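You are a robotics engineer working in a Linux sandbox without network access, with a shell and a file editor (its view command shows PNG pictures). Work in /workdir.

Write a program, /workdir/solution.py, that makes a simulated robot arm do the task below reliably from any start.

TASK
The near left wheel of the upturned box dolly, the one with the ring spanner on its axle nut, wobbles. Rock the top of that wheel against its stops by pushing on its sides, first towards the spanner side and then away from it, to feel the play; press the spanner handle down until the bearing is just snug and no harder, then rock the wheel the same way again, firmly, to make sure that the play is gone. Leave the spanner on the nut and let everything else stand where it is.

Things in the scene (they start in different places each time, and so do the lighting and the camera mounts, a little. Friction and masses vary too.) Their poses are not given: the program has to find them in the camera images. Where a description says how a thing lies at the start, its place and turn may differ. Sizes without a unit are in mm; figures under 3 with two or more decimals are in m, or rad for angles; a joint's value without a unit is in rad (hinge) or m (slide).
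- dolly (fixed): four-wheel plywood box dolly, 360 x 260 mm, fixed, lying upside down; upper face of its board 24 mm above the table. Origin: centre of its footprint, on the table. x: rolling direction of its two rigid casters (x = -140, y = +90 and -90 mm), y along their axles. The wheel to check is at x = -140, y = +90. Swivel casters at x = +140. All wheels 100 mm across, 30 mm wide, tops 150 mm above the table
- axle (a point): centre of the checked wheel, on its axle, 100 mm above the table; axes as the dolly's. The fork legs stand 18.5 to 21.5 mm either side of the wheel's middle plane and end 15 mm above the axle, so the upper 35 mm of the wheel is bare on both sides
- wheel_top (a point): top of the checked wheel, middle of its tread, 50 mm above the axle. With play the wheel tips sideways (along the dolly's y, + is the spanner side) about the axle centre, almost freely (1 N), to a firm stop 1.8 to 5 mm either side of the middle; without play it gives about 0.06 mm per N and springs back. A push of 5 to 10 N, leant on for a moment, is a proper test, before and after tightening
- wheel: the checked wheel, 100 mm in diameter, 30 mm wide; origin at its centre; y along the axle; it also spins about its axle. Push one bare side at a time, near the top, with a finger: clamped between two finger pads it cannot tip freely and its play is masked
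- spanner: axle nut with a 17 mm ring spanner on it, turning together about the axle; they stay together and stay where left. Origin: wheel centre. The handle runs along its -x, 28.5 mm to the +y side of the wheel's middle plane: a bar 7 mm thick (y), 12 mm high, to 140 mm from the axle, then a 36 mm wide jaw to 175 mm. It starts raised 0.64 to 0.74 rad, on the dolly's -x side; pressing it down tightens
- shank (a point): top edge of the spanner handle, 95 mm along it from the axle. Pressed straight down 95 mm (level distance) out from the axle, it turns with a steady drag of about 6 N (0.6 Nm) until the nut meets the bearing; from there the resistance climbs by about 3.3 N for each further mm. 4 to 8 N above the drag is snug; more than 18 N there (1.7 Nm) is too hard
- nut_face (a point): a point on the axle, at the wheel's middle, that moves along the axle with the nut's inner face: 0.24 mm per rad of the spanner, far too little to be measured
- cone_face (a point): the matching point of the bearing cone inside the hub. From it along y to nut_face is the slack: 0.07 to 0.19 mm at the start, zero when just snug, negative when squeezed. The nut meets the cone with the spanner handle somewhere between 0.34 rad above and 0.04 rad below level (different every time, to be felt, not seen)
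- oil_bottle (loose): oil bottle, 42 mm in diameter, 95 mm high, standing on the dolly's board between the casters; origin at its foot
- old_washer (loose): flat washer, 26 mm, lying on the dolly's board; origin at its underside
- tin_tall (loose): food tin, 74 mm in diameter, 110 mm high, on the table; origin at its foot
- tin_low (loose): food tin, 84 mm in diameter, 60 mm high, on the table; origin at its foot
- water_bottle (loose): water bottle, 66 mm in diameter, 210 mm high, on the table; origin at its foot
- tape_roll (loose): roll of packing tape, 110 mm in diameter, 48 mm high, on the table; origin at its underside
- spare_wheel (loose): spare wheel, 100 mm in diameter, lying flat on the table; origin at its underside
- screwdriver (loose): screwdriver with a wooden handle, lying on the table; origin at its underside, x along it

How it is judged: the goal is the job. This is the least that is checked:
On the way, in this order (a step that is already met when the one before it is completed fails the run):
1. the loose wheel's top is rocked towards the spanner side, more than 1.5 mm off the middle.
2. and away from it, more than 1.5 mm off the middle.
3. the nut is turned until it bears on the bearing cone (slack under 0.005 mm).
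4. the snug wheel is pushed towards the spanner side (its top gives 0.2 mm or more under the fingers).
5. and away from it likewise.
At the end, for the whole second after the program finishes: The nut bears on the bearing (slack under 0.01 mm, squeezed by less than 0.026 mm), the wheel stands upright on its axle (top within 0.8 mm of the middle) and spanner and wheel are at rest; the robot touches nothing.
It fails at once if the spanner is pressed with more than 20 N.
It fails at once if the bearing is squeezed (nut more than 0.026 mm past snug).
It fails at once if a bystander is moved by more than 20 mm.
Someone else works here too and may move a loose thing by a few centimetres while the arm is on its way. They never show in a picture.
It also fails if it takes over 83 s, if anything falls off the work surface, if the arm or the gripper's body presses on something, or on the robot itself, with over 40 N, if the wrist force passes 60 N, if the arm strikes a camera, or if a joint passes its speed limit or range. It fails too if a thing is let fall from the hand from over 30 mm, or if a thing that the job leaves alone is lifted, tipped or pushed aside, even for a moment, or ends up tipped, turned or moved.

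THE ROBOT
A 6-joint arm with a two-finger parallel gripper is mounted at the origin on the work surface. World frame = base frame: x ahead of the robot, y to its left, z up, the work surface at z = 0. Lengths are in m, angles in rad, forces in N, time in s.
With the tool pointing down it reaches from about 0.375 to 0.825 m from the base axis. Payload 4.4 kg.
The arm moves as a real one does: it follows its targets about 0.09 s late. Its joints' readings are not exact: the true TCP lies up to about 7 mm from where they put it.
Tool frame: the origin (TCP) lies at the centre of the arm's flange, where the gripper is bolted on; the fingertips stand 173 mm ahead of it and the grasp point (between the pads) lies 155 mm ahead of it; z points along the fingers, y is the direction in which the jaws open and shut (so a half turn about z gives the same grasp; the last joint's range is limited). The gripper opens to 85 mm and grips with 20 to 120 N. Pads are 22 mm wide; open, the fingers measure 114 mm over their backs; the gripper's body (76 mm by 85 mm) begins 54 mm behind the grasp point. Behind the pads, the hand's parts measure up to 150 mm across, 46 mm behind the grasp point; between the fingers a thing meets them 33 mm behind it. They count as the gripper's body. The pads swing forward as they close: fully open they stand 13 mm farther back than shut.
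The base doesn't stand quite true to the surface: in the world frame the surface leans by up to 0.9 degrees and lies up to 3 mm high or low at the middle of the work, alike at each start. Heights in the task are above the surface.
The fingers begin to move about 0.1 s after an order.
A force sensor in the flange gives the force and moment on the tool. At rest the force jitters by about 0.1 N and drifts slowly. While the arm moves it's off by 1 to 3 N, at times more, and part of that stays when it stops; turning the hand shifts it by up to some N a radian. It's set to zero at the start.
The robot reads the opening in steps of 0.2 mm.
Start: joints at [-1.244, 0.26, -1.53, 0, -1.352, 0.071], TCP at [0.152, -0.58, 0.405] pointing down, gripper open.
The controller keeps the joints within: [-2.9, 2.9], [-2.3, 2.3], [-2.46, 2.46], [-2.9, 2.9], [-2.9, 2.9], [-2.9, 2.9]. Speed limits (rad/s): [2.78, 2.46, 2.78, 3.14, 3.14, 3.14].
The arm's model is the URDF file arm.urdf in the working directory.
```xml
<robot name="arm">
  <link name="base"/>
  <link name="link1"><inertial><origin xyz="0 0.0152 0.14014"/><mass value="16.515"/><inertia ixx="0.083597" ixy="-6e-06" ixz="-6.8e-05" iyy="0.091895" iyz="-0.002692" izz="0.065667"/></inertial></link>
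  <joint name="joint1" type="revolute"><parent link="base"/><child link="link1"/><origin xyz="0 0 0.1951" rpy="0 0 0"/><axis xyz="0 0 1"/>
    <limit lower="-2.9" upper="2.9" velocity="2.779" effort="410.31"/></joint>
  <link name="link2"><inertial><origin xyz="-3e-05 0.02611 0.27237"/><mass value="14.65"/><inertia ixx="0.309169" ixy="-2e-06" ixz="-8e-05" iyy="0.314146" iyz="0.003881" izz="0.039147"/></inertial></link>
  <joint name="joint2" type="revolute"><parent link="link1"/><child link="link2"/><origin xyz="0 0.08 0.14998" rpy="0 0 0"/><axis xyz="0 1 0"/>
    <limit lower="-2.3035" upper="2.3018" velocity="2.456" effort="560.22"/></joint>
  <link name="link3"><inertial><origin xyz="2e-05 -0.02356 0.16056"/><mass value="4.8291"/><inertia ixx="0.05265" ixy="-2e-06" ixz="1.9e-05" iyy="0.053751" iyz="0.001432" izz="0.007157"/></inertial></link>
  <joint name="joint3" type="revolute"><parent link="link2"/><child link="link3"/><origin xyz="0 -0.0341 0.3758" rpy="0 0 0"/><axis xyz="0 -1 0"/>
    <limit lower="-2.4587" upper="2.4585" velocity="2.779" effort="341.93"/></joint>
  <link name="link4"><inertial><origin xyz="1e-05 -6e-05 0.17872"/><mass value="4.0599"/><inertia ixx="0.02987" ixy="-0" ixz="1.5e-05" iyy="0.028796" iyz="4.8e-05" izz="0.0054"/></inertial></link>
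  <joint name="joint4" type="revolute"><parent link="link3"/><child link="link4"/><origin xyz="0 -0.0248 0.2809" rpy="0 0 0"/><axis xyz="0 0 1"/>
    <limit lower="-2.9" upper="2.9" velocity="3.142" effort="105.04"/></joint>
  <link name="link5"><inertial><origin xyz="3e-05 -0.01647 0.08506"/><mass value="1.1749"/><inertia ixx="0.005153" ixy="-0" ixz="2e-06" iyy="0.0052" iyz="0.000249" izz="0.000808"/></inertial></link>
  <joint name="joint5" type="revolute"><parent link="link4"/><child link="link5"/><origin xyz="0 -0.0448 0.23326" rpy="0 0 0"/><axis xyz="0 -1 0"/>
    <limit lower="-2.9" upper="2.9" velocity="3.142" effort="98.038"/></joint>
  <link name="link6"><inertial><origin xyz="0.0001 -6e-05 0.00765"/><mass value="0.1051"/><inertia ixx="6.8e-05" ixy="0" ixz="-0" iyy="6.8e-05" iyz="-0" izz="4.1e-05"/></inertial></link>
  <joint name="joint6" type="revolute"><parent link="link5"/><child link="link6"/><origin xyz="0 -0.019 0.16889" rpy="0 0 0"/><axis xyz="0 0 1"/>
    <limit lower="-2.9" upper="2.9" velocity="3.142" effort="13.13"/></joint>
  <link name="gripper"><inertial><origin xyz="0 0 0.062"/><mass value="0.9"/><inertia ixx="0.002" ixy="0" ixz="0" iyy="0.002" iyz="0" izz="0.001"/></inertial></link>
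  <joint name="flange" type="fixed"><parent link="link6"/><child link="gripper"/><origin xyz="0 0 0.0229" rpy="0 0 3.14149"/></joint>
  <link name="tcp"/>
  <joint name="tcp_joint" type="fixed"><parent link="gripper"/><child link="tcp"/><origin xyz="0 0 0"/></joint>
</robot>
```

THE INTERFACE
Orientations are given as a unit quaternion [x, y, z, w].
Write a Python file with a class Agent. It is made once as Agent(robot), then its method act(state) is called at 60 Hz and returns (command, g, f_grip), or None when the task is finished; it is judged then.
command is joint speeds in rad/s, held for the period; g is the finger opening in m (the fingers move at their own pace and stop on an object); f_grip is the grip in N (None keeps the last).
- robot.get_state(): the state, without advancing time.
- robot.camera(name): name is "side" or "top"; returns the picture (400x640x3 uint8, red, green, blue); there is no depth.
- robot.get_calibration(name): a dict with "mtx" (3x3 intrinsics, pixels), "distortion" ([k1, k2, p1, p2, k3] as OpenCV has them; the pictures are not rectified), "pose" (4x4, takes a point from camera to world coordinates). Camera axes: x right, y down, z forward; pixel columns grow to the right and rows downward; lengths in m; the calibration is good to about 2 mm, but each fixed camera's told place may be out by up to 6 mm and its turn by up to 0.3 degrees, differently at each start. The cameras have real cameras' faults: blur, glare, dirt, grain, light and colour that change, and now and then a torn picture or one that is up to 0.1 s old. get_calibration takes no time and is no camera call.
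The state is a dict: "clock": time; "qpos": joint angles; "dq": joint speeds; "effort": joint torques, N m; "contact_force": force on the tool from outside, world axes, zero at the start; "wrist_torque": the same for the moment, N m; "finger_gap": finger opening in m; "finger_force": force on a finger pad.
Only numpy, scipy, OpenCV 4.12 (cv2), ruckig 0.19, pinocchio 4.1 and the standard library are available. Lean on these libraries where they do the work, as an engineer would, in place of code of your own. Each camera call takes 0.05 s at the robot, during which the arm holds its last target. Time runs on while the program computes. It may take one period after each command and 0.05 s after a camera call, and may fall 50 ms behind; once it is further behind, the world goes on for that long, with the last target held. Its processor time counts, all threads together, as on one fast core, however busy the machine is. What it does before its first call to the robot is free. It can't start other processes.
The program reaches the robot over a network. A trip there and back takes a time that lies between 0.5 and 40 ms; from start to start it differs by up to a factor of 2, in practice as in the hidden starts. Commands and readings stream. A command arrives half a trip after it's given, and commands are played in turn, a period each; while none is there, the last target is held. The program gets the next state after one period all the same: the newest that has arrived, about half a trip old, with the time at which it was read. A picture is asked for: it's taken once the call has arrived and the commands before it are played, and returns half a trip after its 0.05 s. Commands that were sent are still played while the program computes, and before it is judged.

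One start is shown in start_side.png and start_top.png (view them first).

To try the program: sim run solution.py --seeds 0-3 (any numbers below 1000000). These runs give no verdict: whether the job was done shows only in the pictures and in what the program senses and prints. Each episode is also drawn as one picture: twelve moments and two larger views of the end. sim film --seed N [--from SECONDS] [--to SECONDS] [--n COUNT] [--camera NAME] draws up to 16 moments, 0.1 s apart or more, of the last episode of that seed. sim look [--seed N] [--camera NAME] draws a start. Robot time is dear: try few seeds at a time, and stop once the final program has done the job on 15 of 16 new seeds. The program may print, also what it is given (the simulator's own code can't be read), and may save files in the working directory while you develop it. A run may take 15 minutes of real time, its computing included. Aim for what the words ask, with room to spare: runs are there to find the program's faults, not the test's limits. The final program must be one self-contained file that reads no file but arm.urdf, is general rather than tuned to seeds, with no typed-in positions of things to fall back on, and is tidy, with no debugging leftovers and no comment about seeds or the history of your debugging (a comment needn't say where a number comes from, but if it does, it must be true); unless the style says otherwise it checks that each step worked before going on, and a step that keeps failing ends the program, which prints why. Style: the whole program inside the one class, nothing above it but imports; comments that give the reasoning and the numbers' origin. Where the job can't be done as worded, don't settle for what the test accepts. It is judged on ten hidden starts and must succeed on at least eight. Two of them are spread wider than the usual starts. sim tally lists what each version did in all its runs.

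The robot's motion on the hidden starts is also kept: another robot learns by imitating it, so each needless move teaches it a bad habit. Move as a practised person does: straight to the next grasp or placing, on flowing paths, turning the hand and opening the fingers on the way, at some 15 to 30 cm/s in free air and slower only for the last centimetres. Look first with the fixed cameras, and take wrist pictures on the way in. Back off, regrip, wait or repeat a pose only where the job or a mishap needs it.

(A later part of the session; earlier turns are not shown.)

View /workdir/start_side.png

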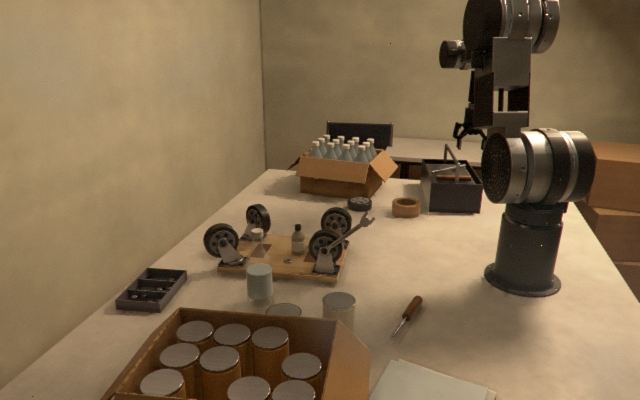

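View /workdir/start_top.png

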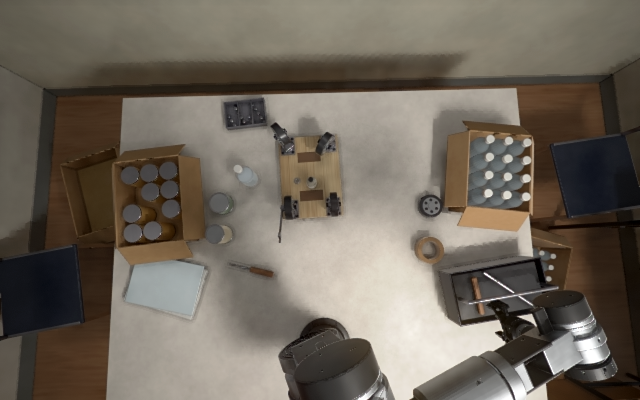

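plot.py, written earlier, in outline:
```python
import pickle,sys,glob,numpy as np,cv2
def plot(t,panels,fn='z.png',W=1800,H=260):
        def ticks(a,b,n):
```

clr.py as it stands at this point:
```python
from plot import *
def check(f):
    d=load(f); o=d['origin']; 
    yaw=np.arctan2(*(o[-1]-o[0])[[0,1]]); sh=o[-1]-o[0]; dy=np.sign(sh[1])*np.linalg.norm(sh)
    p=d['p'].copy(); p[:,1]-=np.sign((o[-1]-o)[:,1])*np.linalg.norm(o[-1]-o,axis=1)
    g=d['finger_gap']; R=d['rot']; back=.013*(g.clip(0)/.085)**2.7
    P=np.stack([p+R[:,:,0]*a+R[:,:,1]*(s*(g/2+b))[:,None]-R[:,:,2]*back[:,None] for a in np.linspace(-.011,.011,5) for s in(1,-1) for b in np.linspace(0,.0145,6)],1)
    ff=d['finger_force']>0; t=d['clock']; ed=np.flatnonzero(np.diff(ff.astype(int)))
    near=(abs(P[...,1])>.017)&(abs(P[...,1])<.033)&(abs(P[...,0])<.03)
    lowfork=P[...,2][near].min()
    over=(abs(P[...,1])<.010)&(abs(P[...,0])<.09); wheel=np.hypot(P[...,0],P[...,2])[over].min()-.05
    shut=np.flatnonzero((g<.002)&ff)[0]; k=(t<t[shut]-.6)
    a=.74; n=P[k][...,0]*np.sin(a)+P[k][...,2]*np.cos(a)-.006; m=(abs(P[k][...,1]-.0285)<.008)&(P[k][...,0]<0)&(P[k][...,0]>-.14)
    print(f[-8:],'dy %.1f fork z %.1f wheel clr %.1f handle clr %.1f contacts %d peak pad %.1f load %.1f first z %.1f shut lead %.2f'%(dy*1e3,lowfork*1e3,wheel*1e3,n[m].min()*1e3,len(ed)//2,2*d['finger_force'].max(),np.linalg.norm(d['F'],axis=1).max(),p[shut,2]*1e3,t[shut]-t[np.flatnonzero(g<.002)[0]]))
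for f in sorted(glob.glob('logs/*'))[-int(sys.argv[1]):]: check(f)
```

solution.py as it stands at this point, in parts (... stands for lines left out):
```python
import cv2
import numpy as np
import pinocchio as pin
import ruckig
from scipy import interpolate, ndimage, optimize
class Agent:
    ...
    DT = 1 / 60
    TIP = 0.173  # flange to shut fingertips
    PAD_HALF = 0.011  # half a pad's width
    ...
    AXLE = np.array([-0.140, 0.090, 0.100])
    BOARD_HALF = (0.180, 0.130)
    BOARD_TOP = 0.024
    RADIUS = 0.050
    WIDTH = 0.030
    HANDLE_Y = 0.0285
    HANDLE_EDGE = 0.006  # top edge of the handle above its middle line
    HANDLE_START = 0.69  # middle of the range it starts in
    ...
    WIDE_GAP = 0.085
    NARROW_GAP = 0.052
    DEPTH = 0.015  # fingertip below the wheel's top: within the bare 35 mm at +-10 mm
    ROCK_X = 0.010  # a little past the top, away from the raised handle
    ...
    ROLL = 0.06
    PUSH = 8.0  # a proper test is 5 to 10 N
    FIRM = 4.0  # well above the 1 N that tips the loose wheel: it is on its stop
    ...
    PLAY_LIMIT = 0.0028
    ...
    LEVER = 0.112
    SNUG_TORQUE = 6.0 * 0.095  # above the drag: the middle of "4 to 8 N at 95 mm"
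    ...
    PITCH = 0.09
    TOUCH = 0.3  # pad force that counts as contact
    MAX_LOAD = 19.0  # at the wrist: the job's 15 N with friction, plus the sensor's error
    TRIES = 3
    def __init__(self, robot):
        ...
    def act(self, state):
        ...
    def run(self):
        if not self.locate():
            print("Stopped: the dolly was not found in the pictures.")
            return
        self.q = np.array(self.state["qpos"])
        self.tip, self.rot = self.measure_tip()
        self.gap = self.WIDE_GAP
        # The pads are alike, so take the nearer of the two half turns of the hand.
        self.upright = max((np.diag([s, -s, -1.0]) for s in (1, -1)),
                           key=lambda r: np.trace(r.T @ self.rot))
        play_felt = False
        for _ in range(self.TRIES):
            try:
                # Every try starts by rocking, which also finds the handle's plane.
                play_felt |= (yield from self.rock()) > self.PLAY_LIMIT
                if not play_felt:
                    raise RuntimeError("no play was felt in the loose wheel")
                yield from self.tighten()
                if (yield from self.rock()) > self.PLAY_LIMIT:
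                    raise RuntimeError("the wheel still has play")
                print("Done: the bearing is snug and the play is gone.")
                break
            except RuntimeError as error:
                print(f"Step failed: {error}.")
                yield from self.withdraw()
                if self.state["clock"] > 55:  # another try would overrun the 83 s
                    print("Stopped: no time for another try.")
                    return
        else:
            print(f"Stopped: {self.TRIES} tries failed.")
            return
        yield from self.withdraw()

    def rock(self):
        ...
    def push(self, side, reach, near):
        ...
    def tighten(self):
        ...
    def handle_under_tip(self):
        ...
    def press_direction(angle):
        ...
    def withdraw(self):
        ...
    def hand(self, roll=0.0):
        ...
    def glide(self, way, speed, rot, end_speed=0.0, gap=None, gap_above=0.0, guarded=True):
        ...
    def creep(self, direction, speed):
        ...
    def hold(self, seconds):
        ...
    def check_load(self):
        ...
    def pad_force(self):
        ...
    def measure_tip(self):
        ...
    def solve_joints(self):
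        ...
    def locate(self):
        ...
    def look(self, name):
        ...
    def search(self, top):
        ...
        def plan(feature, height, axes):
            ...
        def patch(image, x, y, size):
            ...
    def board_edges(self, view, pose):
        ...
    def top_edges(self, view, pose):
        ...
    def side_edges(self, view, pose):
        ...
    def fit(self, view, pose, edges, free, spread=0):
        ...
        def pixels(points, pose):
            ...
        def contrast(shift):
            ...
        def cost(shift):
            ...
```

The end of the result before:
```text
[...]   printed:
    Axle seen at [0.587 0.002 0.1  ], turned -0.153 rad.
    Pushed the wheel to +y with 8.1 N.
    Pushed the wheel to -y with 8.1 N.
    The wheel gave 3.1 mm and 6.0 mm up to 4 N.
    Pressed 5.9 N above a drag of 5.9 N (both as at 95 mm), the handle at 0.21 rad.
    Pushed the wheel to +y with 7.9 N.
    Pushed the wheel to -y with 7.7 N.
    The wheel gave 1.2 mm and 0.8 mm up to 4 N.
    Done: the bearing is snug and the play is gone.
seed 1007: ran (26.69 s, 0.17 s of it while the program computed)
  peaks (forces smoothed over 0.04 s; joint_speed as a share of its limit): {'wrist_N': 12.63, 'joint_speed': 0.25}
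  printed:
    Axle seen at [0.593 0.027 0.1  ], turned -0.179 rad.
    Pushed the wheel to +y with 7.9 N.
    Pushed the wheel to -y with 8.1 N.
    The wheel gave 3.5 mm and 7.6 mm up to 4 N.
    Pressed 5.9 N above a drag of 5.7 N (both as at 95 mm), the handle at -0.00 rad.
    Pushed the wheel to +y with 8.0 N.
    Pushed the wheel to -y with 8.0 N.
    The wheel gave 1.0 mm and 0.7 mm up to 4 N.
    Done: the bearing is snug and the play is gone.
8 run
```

```bash
cd /workdir; sim run solution.py --seeds 1008-1015 | grep -v drawn; sim tally | tail -8; ls -t pics | head -3
```

```text
seed 1008: ran (26.26 s, 0.23 s of it while the program computed)
  peaks (forces smoothed over 0.04 s; joint_speed as a share of its limit): {'wrist_N': 12.81, 'joint_speed': 0.27}
  printed:
    Axle seen at [ 0.574 -0.098  0.1  ], turned -0.246 rad.
    Pushed the wheel to +y with 8.1 N.
    Pushed the wheel to -y with 8.0 N.
    The wheel gave 3.7 mm and 7.6 mm up to 4 N.
    Pressed 5.8 N above a drag of 6.0 N (both as at 95 mm), the handle at -0.01 rad.
    Pushed the wheel to +y with 7.9 N.
    Pushed the wheel to -y with 8.0 N.
    The wheel gave 1.0 mm and 0.9 mm up to 4 N.
    Done: the bearing is snug and the play is gone.
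seed 1009: ran (26.93 s, 0.19 s of it while the program computed)
  peaks (forces smoothed over 0.04 s; joint_speed as a share of its limit): {'wrist_N': 13.11, 'joint_speed': 0.28}
  printed:
    Axle seen at [ 0.564 -0.005  0.1  ], turned 0.085 rad.
    Pushed the wheel to +y with 8.0 N.
    Pushed the wheel to -y with 8.0 N.
    The wheel gave 3.5 mm and 7.8 mm up to 4 N.
    Pressed 5.9 N above a drag of 5.8 N (both as at 95 mm), the handle at -0.01 rad.
    Pushed the wheel to +y with 7.9 N.
    Pushed the wheel to -y with 7.8 N.
    The wheel gave 0.8 mm and 1.1 mm up to 4 N.
    Done: the bearing is snug and the play is gone.
seed 1010: ran (25.48 s, 0.17 s of it while the program computed)
  peaks (forces smoothed over 0.04 s; joint_speed as a share of its limit): {'wrist_N': 12.91, 'joint_speed': 0.53}
  printed:
    Axle seen at [ 0.54  -0.066  0.1  ], turned 0.290 rad.
    Pushed the wheel to +y with 8.2 N.
    Pushed the wheel to -y with 8.1 N.
    The wheel gave 3.4 mm and 7.3 mm up to 4 N.
    Pressed 5.9 N above a drag of 5.8 N (both as at 95 mm), the handle at 0.06 rad.
    Pushed the wheel to +y with 7.9 N.
    Pushed the wheel to -y with 7.8 N.
    The wheel gave 1.0 mm and 1.3 mm up to 4 N.
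    Done: the bearing is snug and the play is gone.
seed 1011: ran (23.71 s, 0.17 s of it while the program computed)
  peaks (forces smoothed over 0.04 s; joint_speed as a share of its limit): {'wrist_N': 14.45, 'joint_speed': 0.24}
  printed:
    Axle seen at [0.662 0.069 0.1  ], turned -0.288 rad.
    Pushed the wheel to +y with 7.9 N.
    Pushed the wheel to -y with 7.8 N.
    The wheel gave 2.8 mm and 5.4 mm up to 4 N.
    Pressed 5.9 N above a drag of 6.1 N (both as at 95 mm), the handle at 0.33 rad.
    Pushed the wheel to +y with 8.0 N.
    Pushed the wheel to -y with 7.9 N.
    The wheel gave 0.7 mm and 0.7 mm up to 4 N.
    Done: the bearing is snug and the play is gone.
seed 1012: ran (23.27 s, 0.18 s of it while the program computed)
  peaks (forces smoothed over 0.04 s; joint_speed as a share of its limit): {'wrist_N': 14.21, 'joint_speed': 0.27}
  printed:
    Axle seen at [ 0.585 -0.031  0.1  ], turned -0.139 rad.
    Pushed the wheel to +y with 8.1 N.
    Pushed the wheel to -y with 8.1 N.
    The wheel gave 2.8 mm and 5.9 mm up to 4 N.
    Pressed 5.8 N above a drag of 6.1 N (both as at 95 mm), the handle at 0.32 rad.
    Pushed the wheel to +y with 8.0 N.
    Pushed the wheel to -y with 8.0 N.
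    The wheel gave 1.3 mm and 0.8 mm up to 4 N.
    Done: the bearing is snug and the play is gone.
seed 1013: ran (23.26 s, 0.19 s of it while the program computed)
  peaks (forces smoothed over 0.04 s; joint_speed as a share of its limit): {'wrist_N': 11.79, 'joint_speed': 0.29}
  printed:
    Axle seen at [ 0.535 -0.     0.1  ], turned 0.038 rad.
    Pushed the wheel to +y with 8.3 N.
    Pushed the wheel to -y with 8.0 N.
    The wheel gave 3.0 mm and 6.4 mm up to 4 N.
    Pressed 5.9 N above a drag of 5.8 N (both as at 95 mm), the handle at 0.25 rad.
    Pushed the wheel to +y with 8.2 N.
    Pushed the wheel to -y with 8.0 N.
    The wheel gave 0.8 mm and 0.8 mm up to 4 N.
    Done: the bearing is snug and the play is gone.
seed 1014: ran (21.47 s, 0.13 s of it while the program computed)
  peaks (forces smoothed over 0.04 s; joint_speed as a share of its limit): {'wrist_N': 13.43, 'joint_speed': 0.52}
  printed:
    Axle seen at [0.53  0.009 0.1  ], turned 0.300 rad.
    Pushed the wheel to +y with 8.1 N.
    Pushed the wheel to -y with 7.8 N.
    The wheel gave 2.9 mm and 4.9 mm up to 4 N.
    Pressed 5.9 N above a drag of 6.0 N (both as at 95 mm), the handle at 0.26 rad.
    Pushed the wheel to +y with 8.0 N.
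    Pushed the wheel to -y with 5.7 N.
    The wheel gave 1.1 mm and 0.0 mm up to 4 N.
    Done: the bearing is snug and the play is gone.
seed 1015: ran (23.81 s, 0.16 s of it while the program computed)
  peaks (forces smoothed over 0.04 s; joint_speed as a share of its limit): {'wrist_N': 12.94, 'joint_speed': 0.29}
  printed:
    Axle seen at [0.537 0.164 0.1  ], turned -0.250 rad.
    Pushed the wheel to +y with 7.8 N.
    Pushed the wheel to -y with 8.1 N.
    The wheel gave 3.2 mm and 6.4 mm up to 4 N.
    Pressed 5.9 N above a drag of 5.8 N (both as at 95 mm), the handle at 0.29 rad.
    Pushed the wheel to +y with 7.9 N.
    Pushed the wheel to -y with 8.1 N.
    The wheel gave 0.7 mm and 0.6 mm up to 4 N.
    Done: the bearing is snug and the play is gone.
8 run
version 3, exp.py: 1 runs, on seeds 0; peak wrist force 13 N, highest fall 0 mm, largest shift of a thing to be left alone 0 mm
version 4, dev.py: 3 runs, on seeds 0-2; peak wrist force 14 N, highest fall 0 mm, largest shift of a thing to be left alone 0 mm
version 5, zt.py: 6 runs, on seeds 4,6,11,15,18,23; peak wrist force 15 N, highest fall 0 mm, largest shift of a thing to be left alone 0 mm
version 6, zt.py: 6 runs, on seeds 0-2,6,11,23; peak wrist force 14 N, highest fall 0 mm, largest shift of a thing to be left alone 0 mm
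version 7, dev.py: 1 runs, on seeds 3; peak wrist force 13 N, highest fall 0 mm, largest shift of a thing to be left alone 0 mm
version 8, dev.py: 3 runs, on seeds 6,18,23; peak wrist force 14 N, highest fall 0 mm, largest shift of a thing to be left alone 0 mm
version 9, dev.py: 2 runs, on seeds 15,23; peak wrist force 14 N, highest fall 0 mm, largest shift of a thing to be left alone 0 mm
version 10, solution.py as it stands: 16 runs, on seeds 1000-1015; peak wrist force 14 N, highest fall 0 mm, largest shift of a thing to be left alone 0 mm
film_62_1015.png
film_62_1014.png
film_62_1013.png
```

```bash
cd /workdir; cat solution.py devtail.py > dev.py; sim run dev.py --seeds 1014 | grep -v drawn; python3 plot.py -1 0 90 z2.png; python3 -c "
from plot import *
d=load(sorted(glob.glob('logs/*'))[-1]);print(d['q'].min(0),d['q'].max(0));print(d['qpos'].min(0),d['qpos'].max(0))"
```

View /workdir/z2.png

```text
seed 1014: ran (21.47 s, 0.13 s of it while the program computed)
  peaks (forces smoothed over 0.04 s; joint_speed as a share of its limit): {'wrist_N': 13.43, 'joint_speed': 0.52}
  printed:
    Axle seen at [0.53  0.009 0.1  ], turned 0.300 rad.
    Pushed the wheel to +y with 8.1 N.
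    Pushed the wheel to -y with 7.8 N.
    The wheel gave 2.9 mm and 4.9 mm up to 4 N.
    Pressed 5.9 N above a drag of 6.0 N (both as at 95 mm), the handle at 0.26 rad.
    Pushed the wheel to +y with 8.0 N.
    Pushed the wheel to -y with 5.7 N.
    The wheel gave 1.1 mm and 0.0 mm up to 4 N.
    Done: the bearing is snug and the play is gone.
1 run
[-1.24379885 -0.24438636 -2.173606   -0.05751847 -1.39796159  0.07130271] [ 0.17223379  0.26050679 -1.53044846  0.09845002 -0.98868289  3.04578106]
[-1.24380584 -0.25526974 -2.17277137 -0.05827394 -1.39548499  0.07129558] [ 0.17175328  0.26051233 -1.53044052  0.09930625 -0.98877927  2.90008905]
```

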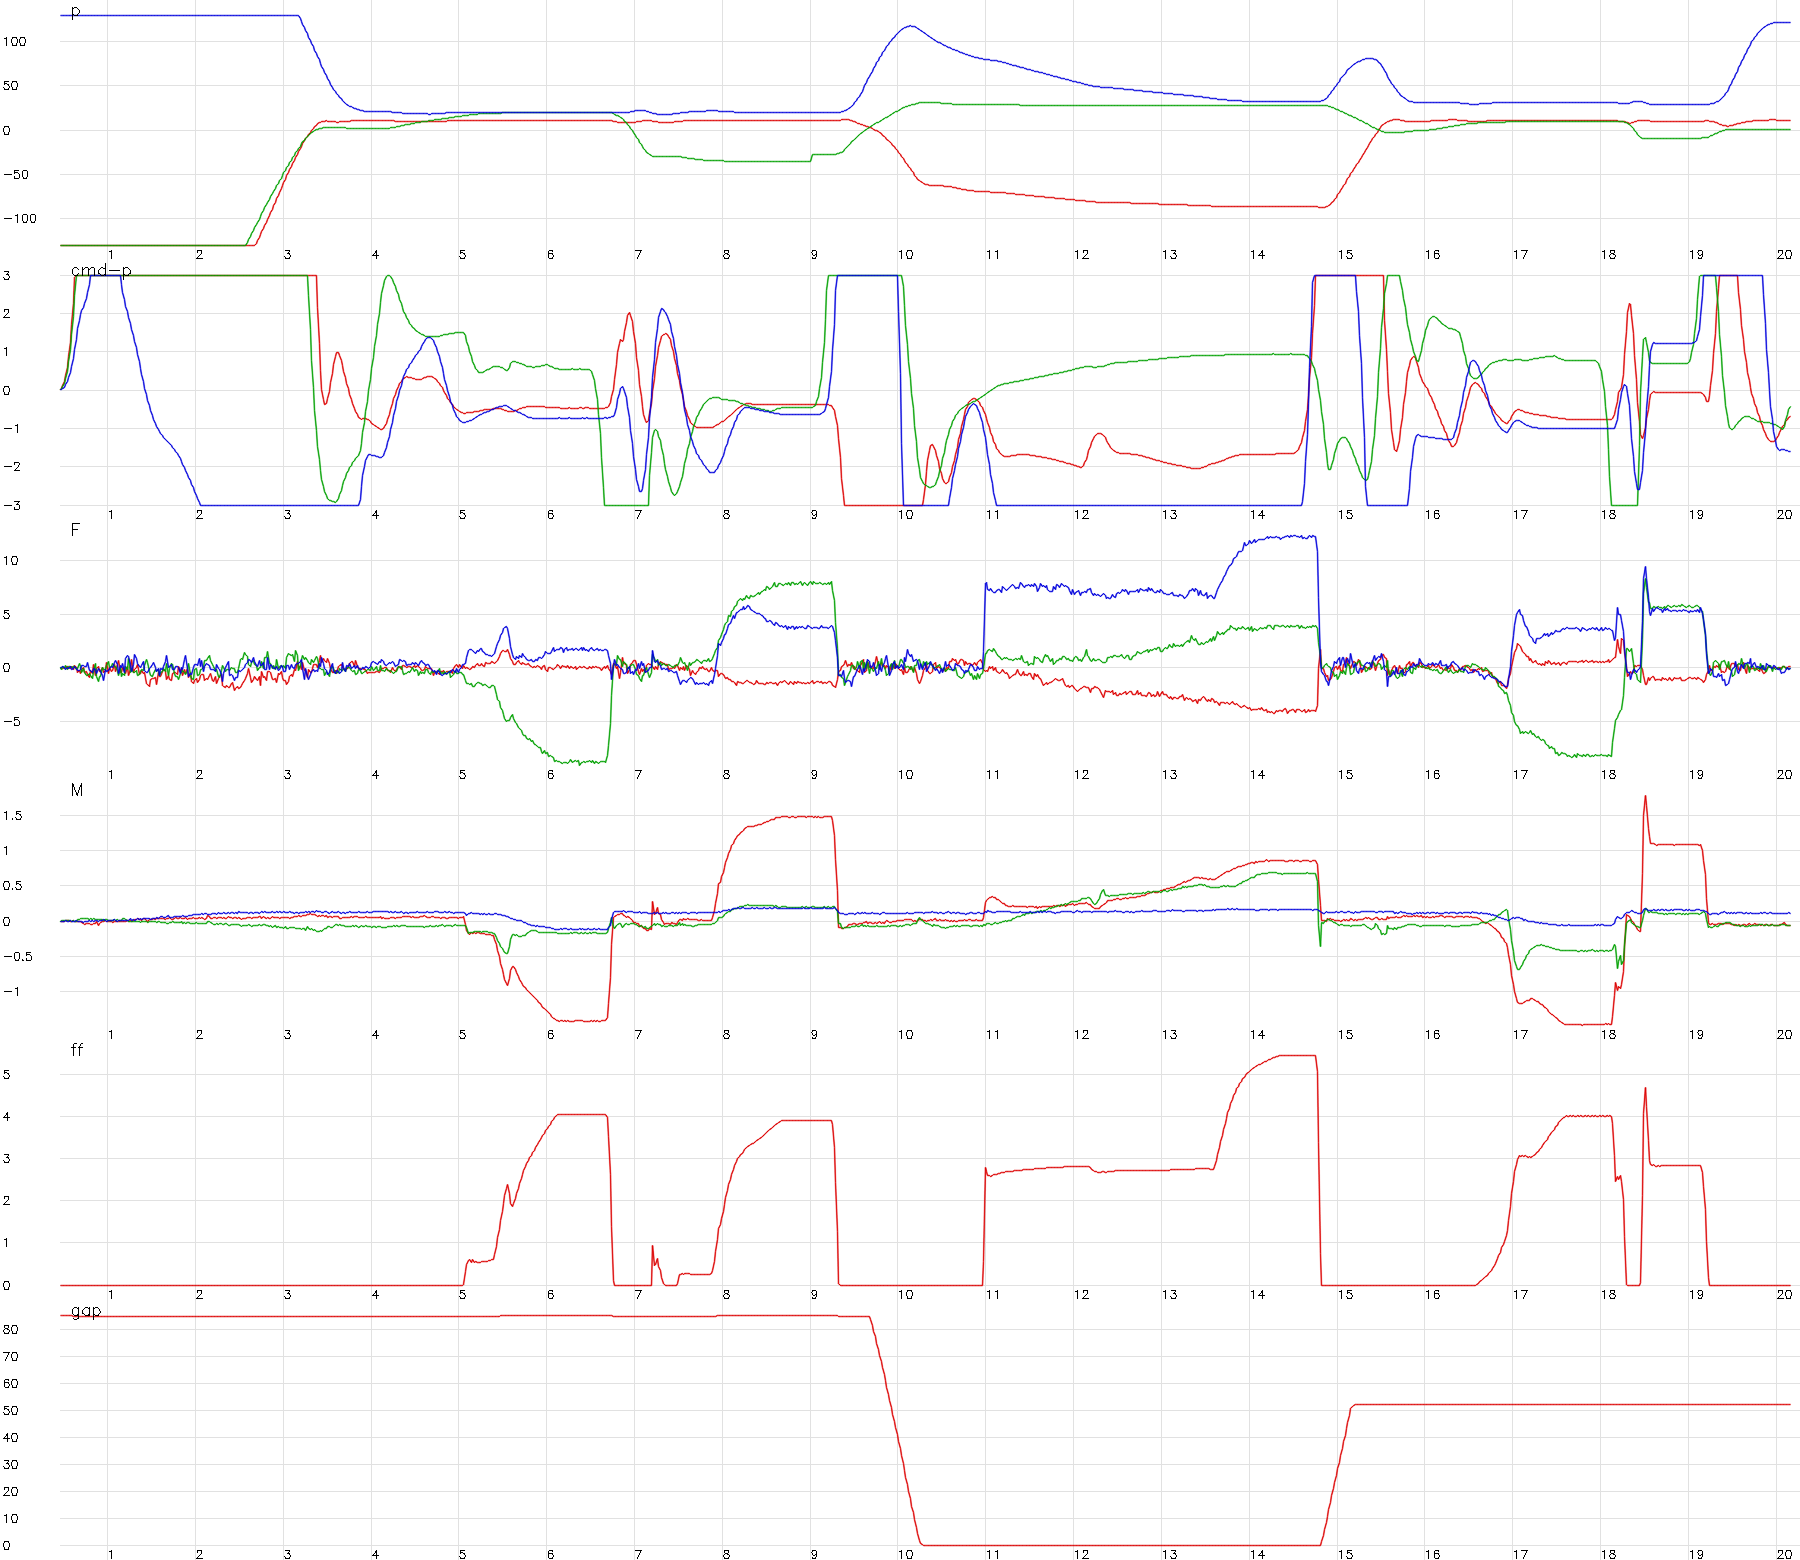

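```bash
cd /workdir; python3 - <<'E'
s=open('solution.py').read()
def rep(a,b):
    global s
    assert s.count(a)==1,a
    s=s.replace(a,b)
rep("""        # The pads are alike, so take the nearer of the two half turns of the hand.
        self.upright = max((np.diag([s, -s, -1.0]) for s in (1, -1)),
                           key=lambda r: np.trace(r.T @ self.rot))
""","""        # The pads are alike. Of the hand's two half turns, take the one that the base's
        # swing to the wheel brings it nearer to: the last joint then stays mid-range.
        swing = np.arctan2(self.origin[1], self.origin[0]) - self.q[0]
        carried = pin.rpy.rotate("z", swing) @ self.rot
        self.upright = max((np.diag([s, -s, -1.0]) for s in (1, -1)),
                           key=lambda r: np.trace(r.T @ carried))
""")
open('solution.py','w').write(s)
E
cat > sweep.py <<'E'
import numpy as np,pinocchio as pin,itertools,io,contextlib
from solution import Agent
class A(Agent):
    def locate(s): s.axes=pin.rpy.rotate('z',s.P[2]); s.origin=np.array([s.P[0],s.P[1],.1]); return True
    def pad_force(s):   # ideal contacts, kinematics only
        x,y,z=s.tip
        if s.gap==0: return 0 if z>.077 else 5.4+max(0,(0.002-z))*1600
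        if z>.05 or abs(x)>.03: return 0
        e=abs(y)-(s.gap-.03)/2; play=0 if s.drags else .003
        return 0 if e<0 else (0 if s.drags else 1)+max(0,e-play)*6000
Q=[];V=[];C=[];ok=0;n=0
for P in itertools.product((.46,.58,.74),(-.38,0,.28),(-.6,-.3,0,.3,.6)):
    a=A(None);a.P=P;q=np.array([-1.244,.26,-1.53,0,-1.352,.071]);t=0;out=io.StringIO();c=1
    with contextlib.redirect_stdout(out):
        while (r:=a.act(dict(clock=t,qpos=q,contact_force=np.zeros(3),finger_force=0))) is not None:
            q=q+r[0]/60;t+=1/60;Q.append(q);V.append(abs(r[0]))
            if not a.wheel_felt and a.tip[0]<-.03 and a.tip[0]>-.19 and abs(a.tip[1]-.0285)<.085: c=min(c,a.tip[2]+.013-min(.131,-(a.tip[0]-.011)*.913+.008))
    C.append(c);n+=1;ok+='Done' in out.getvalue()
print(ok,n,'q range',np.min(Q,0).round(2),np.max(Q,0).round(2),'\nspeed',np.max(V,0).round(2),'spanner clearance',min(C))
E
python3 sweep.py; cat solution.py devtail.py > dev.py; sim run dev.py --seeds 1010,1014 | grep -v drawn; python3 clr.py 2
```

```text
45 45 q range [-1.24 -0.56 -2.39 -0.12 -1.7  -1.46] [ 0.86  1.23 -0.31  0.12 -0.95  1.52] 
speed [0.96 1.09 1.79 0.86 1.3  1.5 ] spanner clearance 0.0352024422861196
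seed 1010: ran (25.51 s, 0.19 s of it while the program computed)
  peaks (forces smoothed over 0.04 s; joint_speed as a share of its limit): {'wrist_N': 12.93, 'joint_speed': 0.26}
  printed:
    Axle seen at [ 0.54  -0.066  0.1  ], turned 0.290 rad.
    Pushed the wheel to +y with 8.4 N.
    Pushed the wheel to -y with 8.1 N.
    The wheel gave 3.4 mm and 7.0 mm up to 4 N.
    Pressed 5.9 N above a drag of 5.8 N (both as at 95 mm), the handle at 0.06 rad.
    Pushed the wheel to +y with 7.8 N.
    Pushed the wheel to -y with 7.9 N.
    The wheel gave 0.9 mm and 1.3 mm up to 4 N.
    Done: the bearing is snug and the play is gone.
seed 1014: ran (23.69 s, 0.2 s of it while the program computed)
  peaks (forces smoothed over 0.04 s; joint_speed as a share of its limit): {'wrist_N': 13.56, 'joint_speed': 0.28}
  printed:
    Axle seen at [0.53  0.009 0.1  ], turned 0.300 rad.
    Pushed the wheel to +y with 8.1 N.
    Pushed the wheel to -y with 8.1 N.
    The wheel gave 2.9 mm and 5.8 mm up to 4 N.
    Pressed 5.9 N above a drag of 5.9 N (both as at 95 mm), the handle at 0.26 rad.
    Pushed the wheel to +y with 7.9 N.
    Pushed the wheel to -y with 7.7 N.
    The wheel gave 1.0 mm and 1.0 mm up to 4 N.
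    Done: the bearing is snug and the play is gone.
2 run
1294.pkl dy -7.9 fork z 29.3 wheel clr 33.0 handle clr 14.7 contacts 5 peak pad 10.9 load 14.0 first z 79.7 shut lead 0.77
5097.pkl dy -6.6 fork z 28.4 wheel clr 29.3 handle clr 11.7 contacts 5 peak pad 10.8 load 12.9 first z 76.5 shut lead 0.93
```

```bash
cd /workdir; sim run solution.py --seeds 2000-2015 > final.txt; python3 - <<'E'
import re
for b in re.split(r'(?=^seed \d+: )',open('final.txt').read(),flags=re.M)[1:]:
    f=lambda p:re.findall(p,b)
    print(b.split(',')[0],f(r"wrist_N': ([\d.]+)"),f(r"speed': ([\d.]+)"),f(r'seen at (.*) rad'),f(r'with ([\d.]+) N'),f(r'gave (\S+) mm and (\S+)'),f(r'Pressed (\S+) N.*of (\S+) N.*at (\S+) rad'),f(r'Done|Step failed.*|Stopped.*'))
E
grep -vE "^seed|peaks|printed|Axle|Pushed|gave|Pressed|Done" final.txt; sim tally | tail -1; cp pics/$(ls -t pics | head -1) z.png
```

View /workdir/z.png

```text
seed 2000: ran (24.41 s ['13.69'] ['0.26'] ['[ 0.536 -0.188  0.1  ], turned 0.021'] ['8.3', '8.2', '7.4', '7.8'] [('3.6', '7.4'), ('1.2', '1.4')] [('5.9', '6.0', '0.07')] ['Done']
seed 2001: ran (23.69 s ['12.48'] ['0.23'] ['[ 0.647 -0.052  0.1  ], turned -0.273'] ['7.9', '8.0', '7.8', '7.7'] [('2.7', '4.9'), ('1.1', '0.8')] [('5.8', '5.8', '0.30')] ['Done']
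seed 2002: ran (24.87 s ['13.11'] ['0.29'] ['[ 0.528 -0.001  0.1  ], turned 0.148'] ['8.3', '7.9', '8.1', '7.8'] [('3.4', '7.2'), ('1.4', '1.1')] [('5.9', '6.0', '0.14')] ['Done']
seed 2003: ran (24.95 s ['12.58'] ['0.27'] ['[0.537 0.072 0.1  ], turned -0.278'] ['8.1', '8.1', '8.2', '8.0'] [('3.5', '7.0'), ('0.9', '0.8')] [('5.9', '5.7', '0.10')] ['Done']
seed 2004: ran (23.02 s ['12.92'] ['0.28'] ['[ 0.536 -0.011  0.1  ], turned -0.210'] ['8.1', '8.3', '7.8', '8.0'] [('3.0', '6.2'), ('1.1', '0.7')] [('5.9', '5.8', '0.30')] ['Done']
seed 2005: ran (25.91 s ['13.3'] ['0.24'] ['[ 0.548 -0.192  0.1  ], turned 0.104'] ['8.1', '8.4', '7.8', '9.7'] [('3.6', '7.7'), ('1.0', '1.4')] [('5.9', '5.9', '0.01')] ['Done']
seed 2006: ran (24.87 s ['13.27'] ['0.28'] ['[0.557 0.035 0.1  ], turned 0.093'] ['8.3', '8.1', '7.9', '8.0'] [('3.4', '6.8'), ('0.9', '0.8')] [('5.9', '6.1', '0.18')] ['Done']
seed 2007: ran (23.83 s ['12.95'] ['0.27'] ['[ 0.57  -0.021  0.1  ], turned -0.207'] ['8.2', '8.3', '7.9', '7.8'] [('3.1', '6.1'), ('1.3', '0.6')] [('5.9', '5.8', '0.25')] ['Done']
seed 2008: ran (26.33 s ['13.5'] ['0.27'] ['[0.572 0.135 0.1  ], turned -0.299'] ['7.7', '8.1', '8.1', '7.8'] [('3.6', '7.5'), ('0.6', '0.6')] [('5.9', '6.1', '0.04')] ['Done']
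seed 2009: ran (23.18 s ['12.98'] ['0.24'] ['[ 0.502 -0.234  0.1  ], turned 0.239'] ['8.3', '7.8', '7.9', '7.9'] [('3.3', '6.3'), ('1.3', '0.7')] [('5.9', '6.0', '0.16')] ['Done']
seed 2010: ran (26.26 s ['12.11'] ['0.25'] ['[0.592 0.032 0.1  ], turned -0.291'] ['7.7', '7.9', '7.8', '8.2'] [('3.6', '7.9'), ('0.8', '0.6')] [('5.9', '5.6', '0.00')] ['Done']
seed 2011: ran (25.92 s ['13.79'] ['0.27'] ['[ 0.568 -0.004  0.1  ], turned -0.131'] ['8.3', '8.1', '7.9', '7.9'] [('3.4', '7.3'), ('1.3', '1.0')] [('5.9', '6.0', '0.06')] ['Done']
seed 2012: ran (25.0 s ['13.49'] ['0.24'] ['[0.642 0.028 0.1  ], turned -0.073'] ['8.1', '8.0', '8.0', '7.8'] [('3.3', '6.5'), ('1.2', '0.8')] [('5.8', '5.9', '0.23')] ['Done']
seed 2013: ran (26.58 s ['13.2'] ['0.25'] ['[0.603 0.009 0.1  ], turned -0.219'] ['8.2', '8.1', '7.9', '8.0'] [('3.8', '8.1'), ('1.0', '1.0')] [('5.8', '6.0', '-0.02')] ['Done']
seed 2014: ran (26.87 s ['12.74'] ['0.27'] ['[0.581 0.131 0.1  ], turned -0.147'] ['7.7', '8.0', '7.8', '7.9'] [('3.6', '7.6'), ('0.7', '0.7')] [('5.9', '5.6', '-0.01')] ['Done']
seed 2015: ran (24.96 s ['13.83'] ['0.28'] ['[0.552 0.06  0.1  ], turned 0.145'] ['8.3', '8.0', '7.9', '8.0'] [('3.4', '6.7'), ('0.9', '0.8')] [('5.9', '6.3', '0.17')] ['Done']
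16 run
version 13, solution.py as it stands: 16 runs, on seeds 2000-2015; peak wrist force 14 N, highest fall 0 mm, largest shift of a thing to be left alone 0 mm
```

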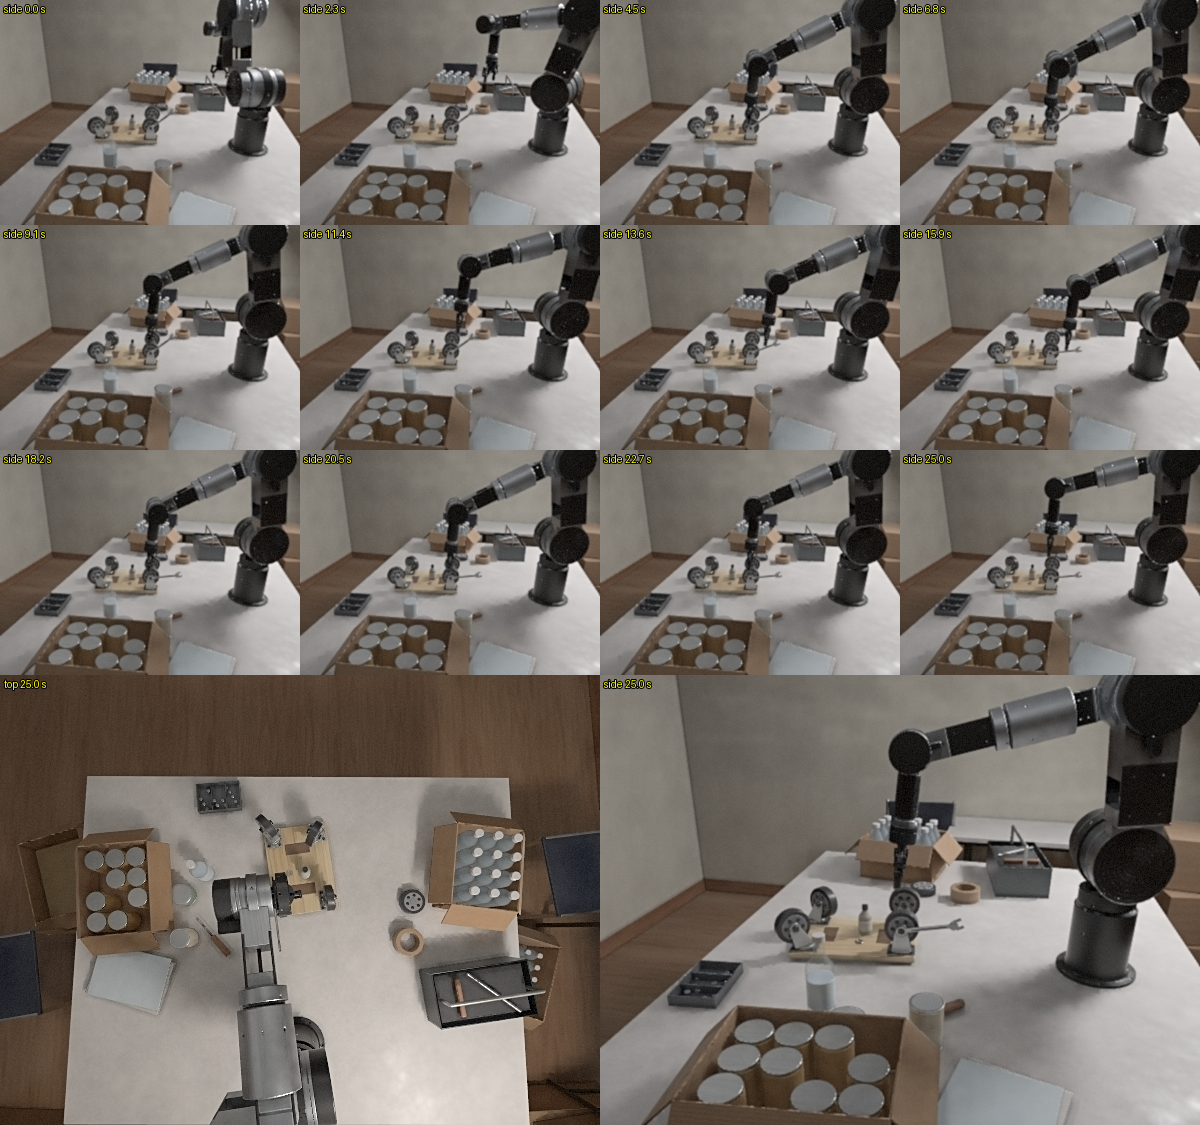

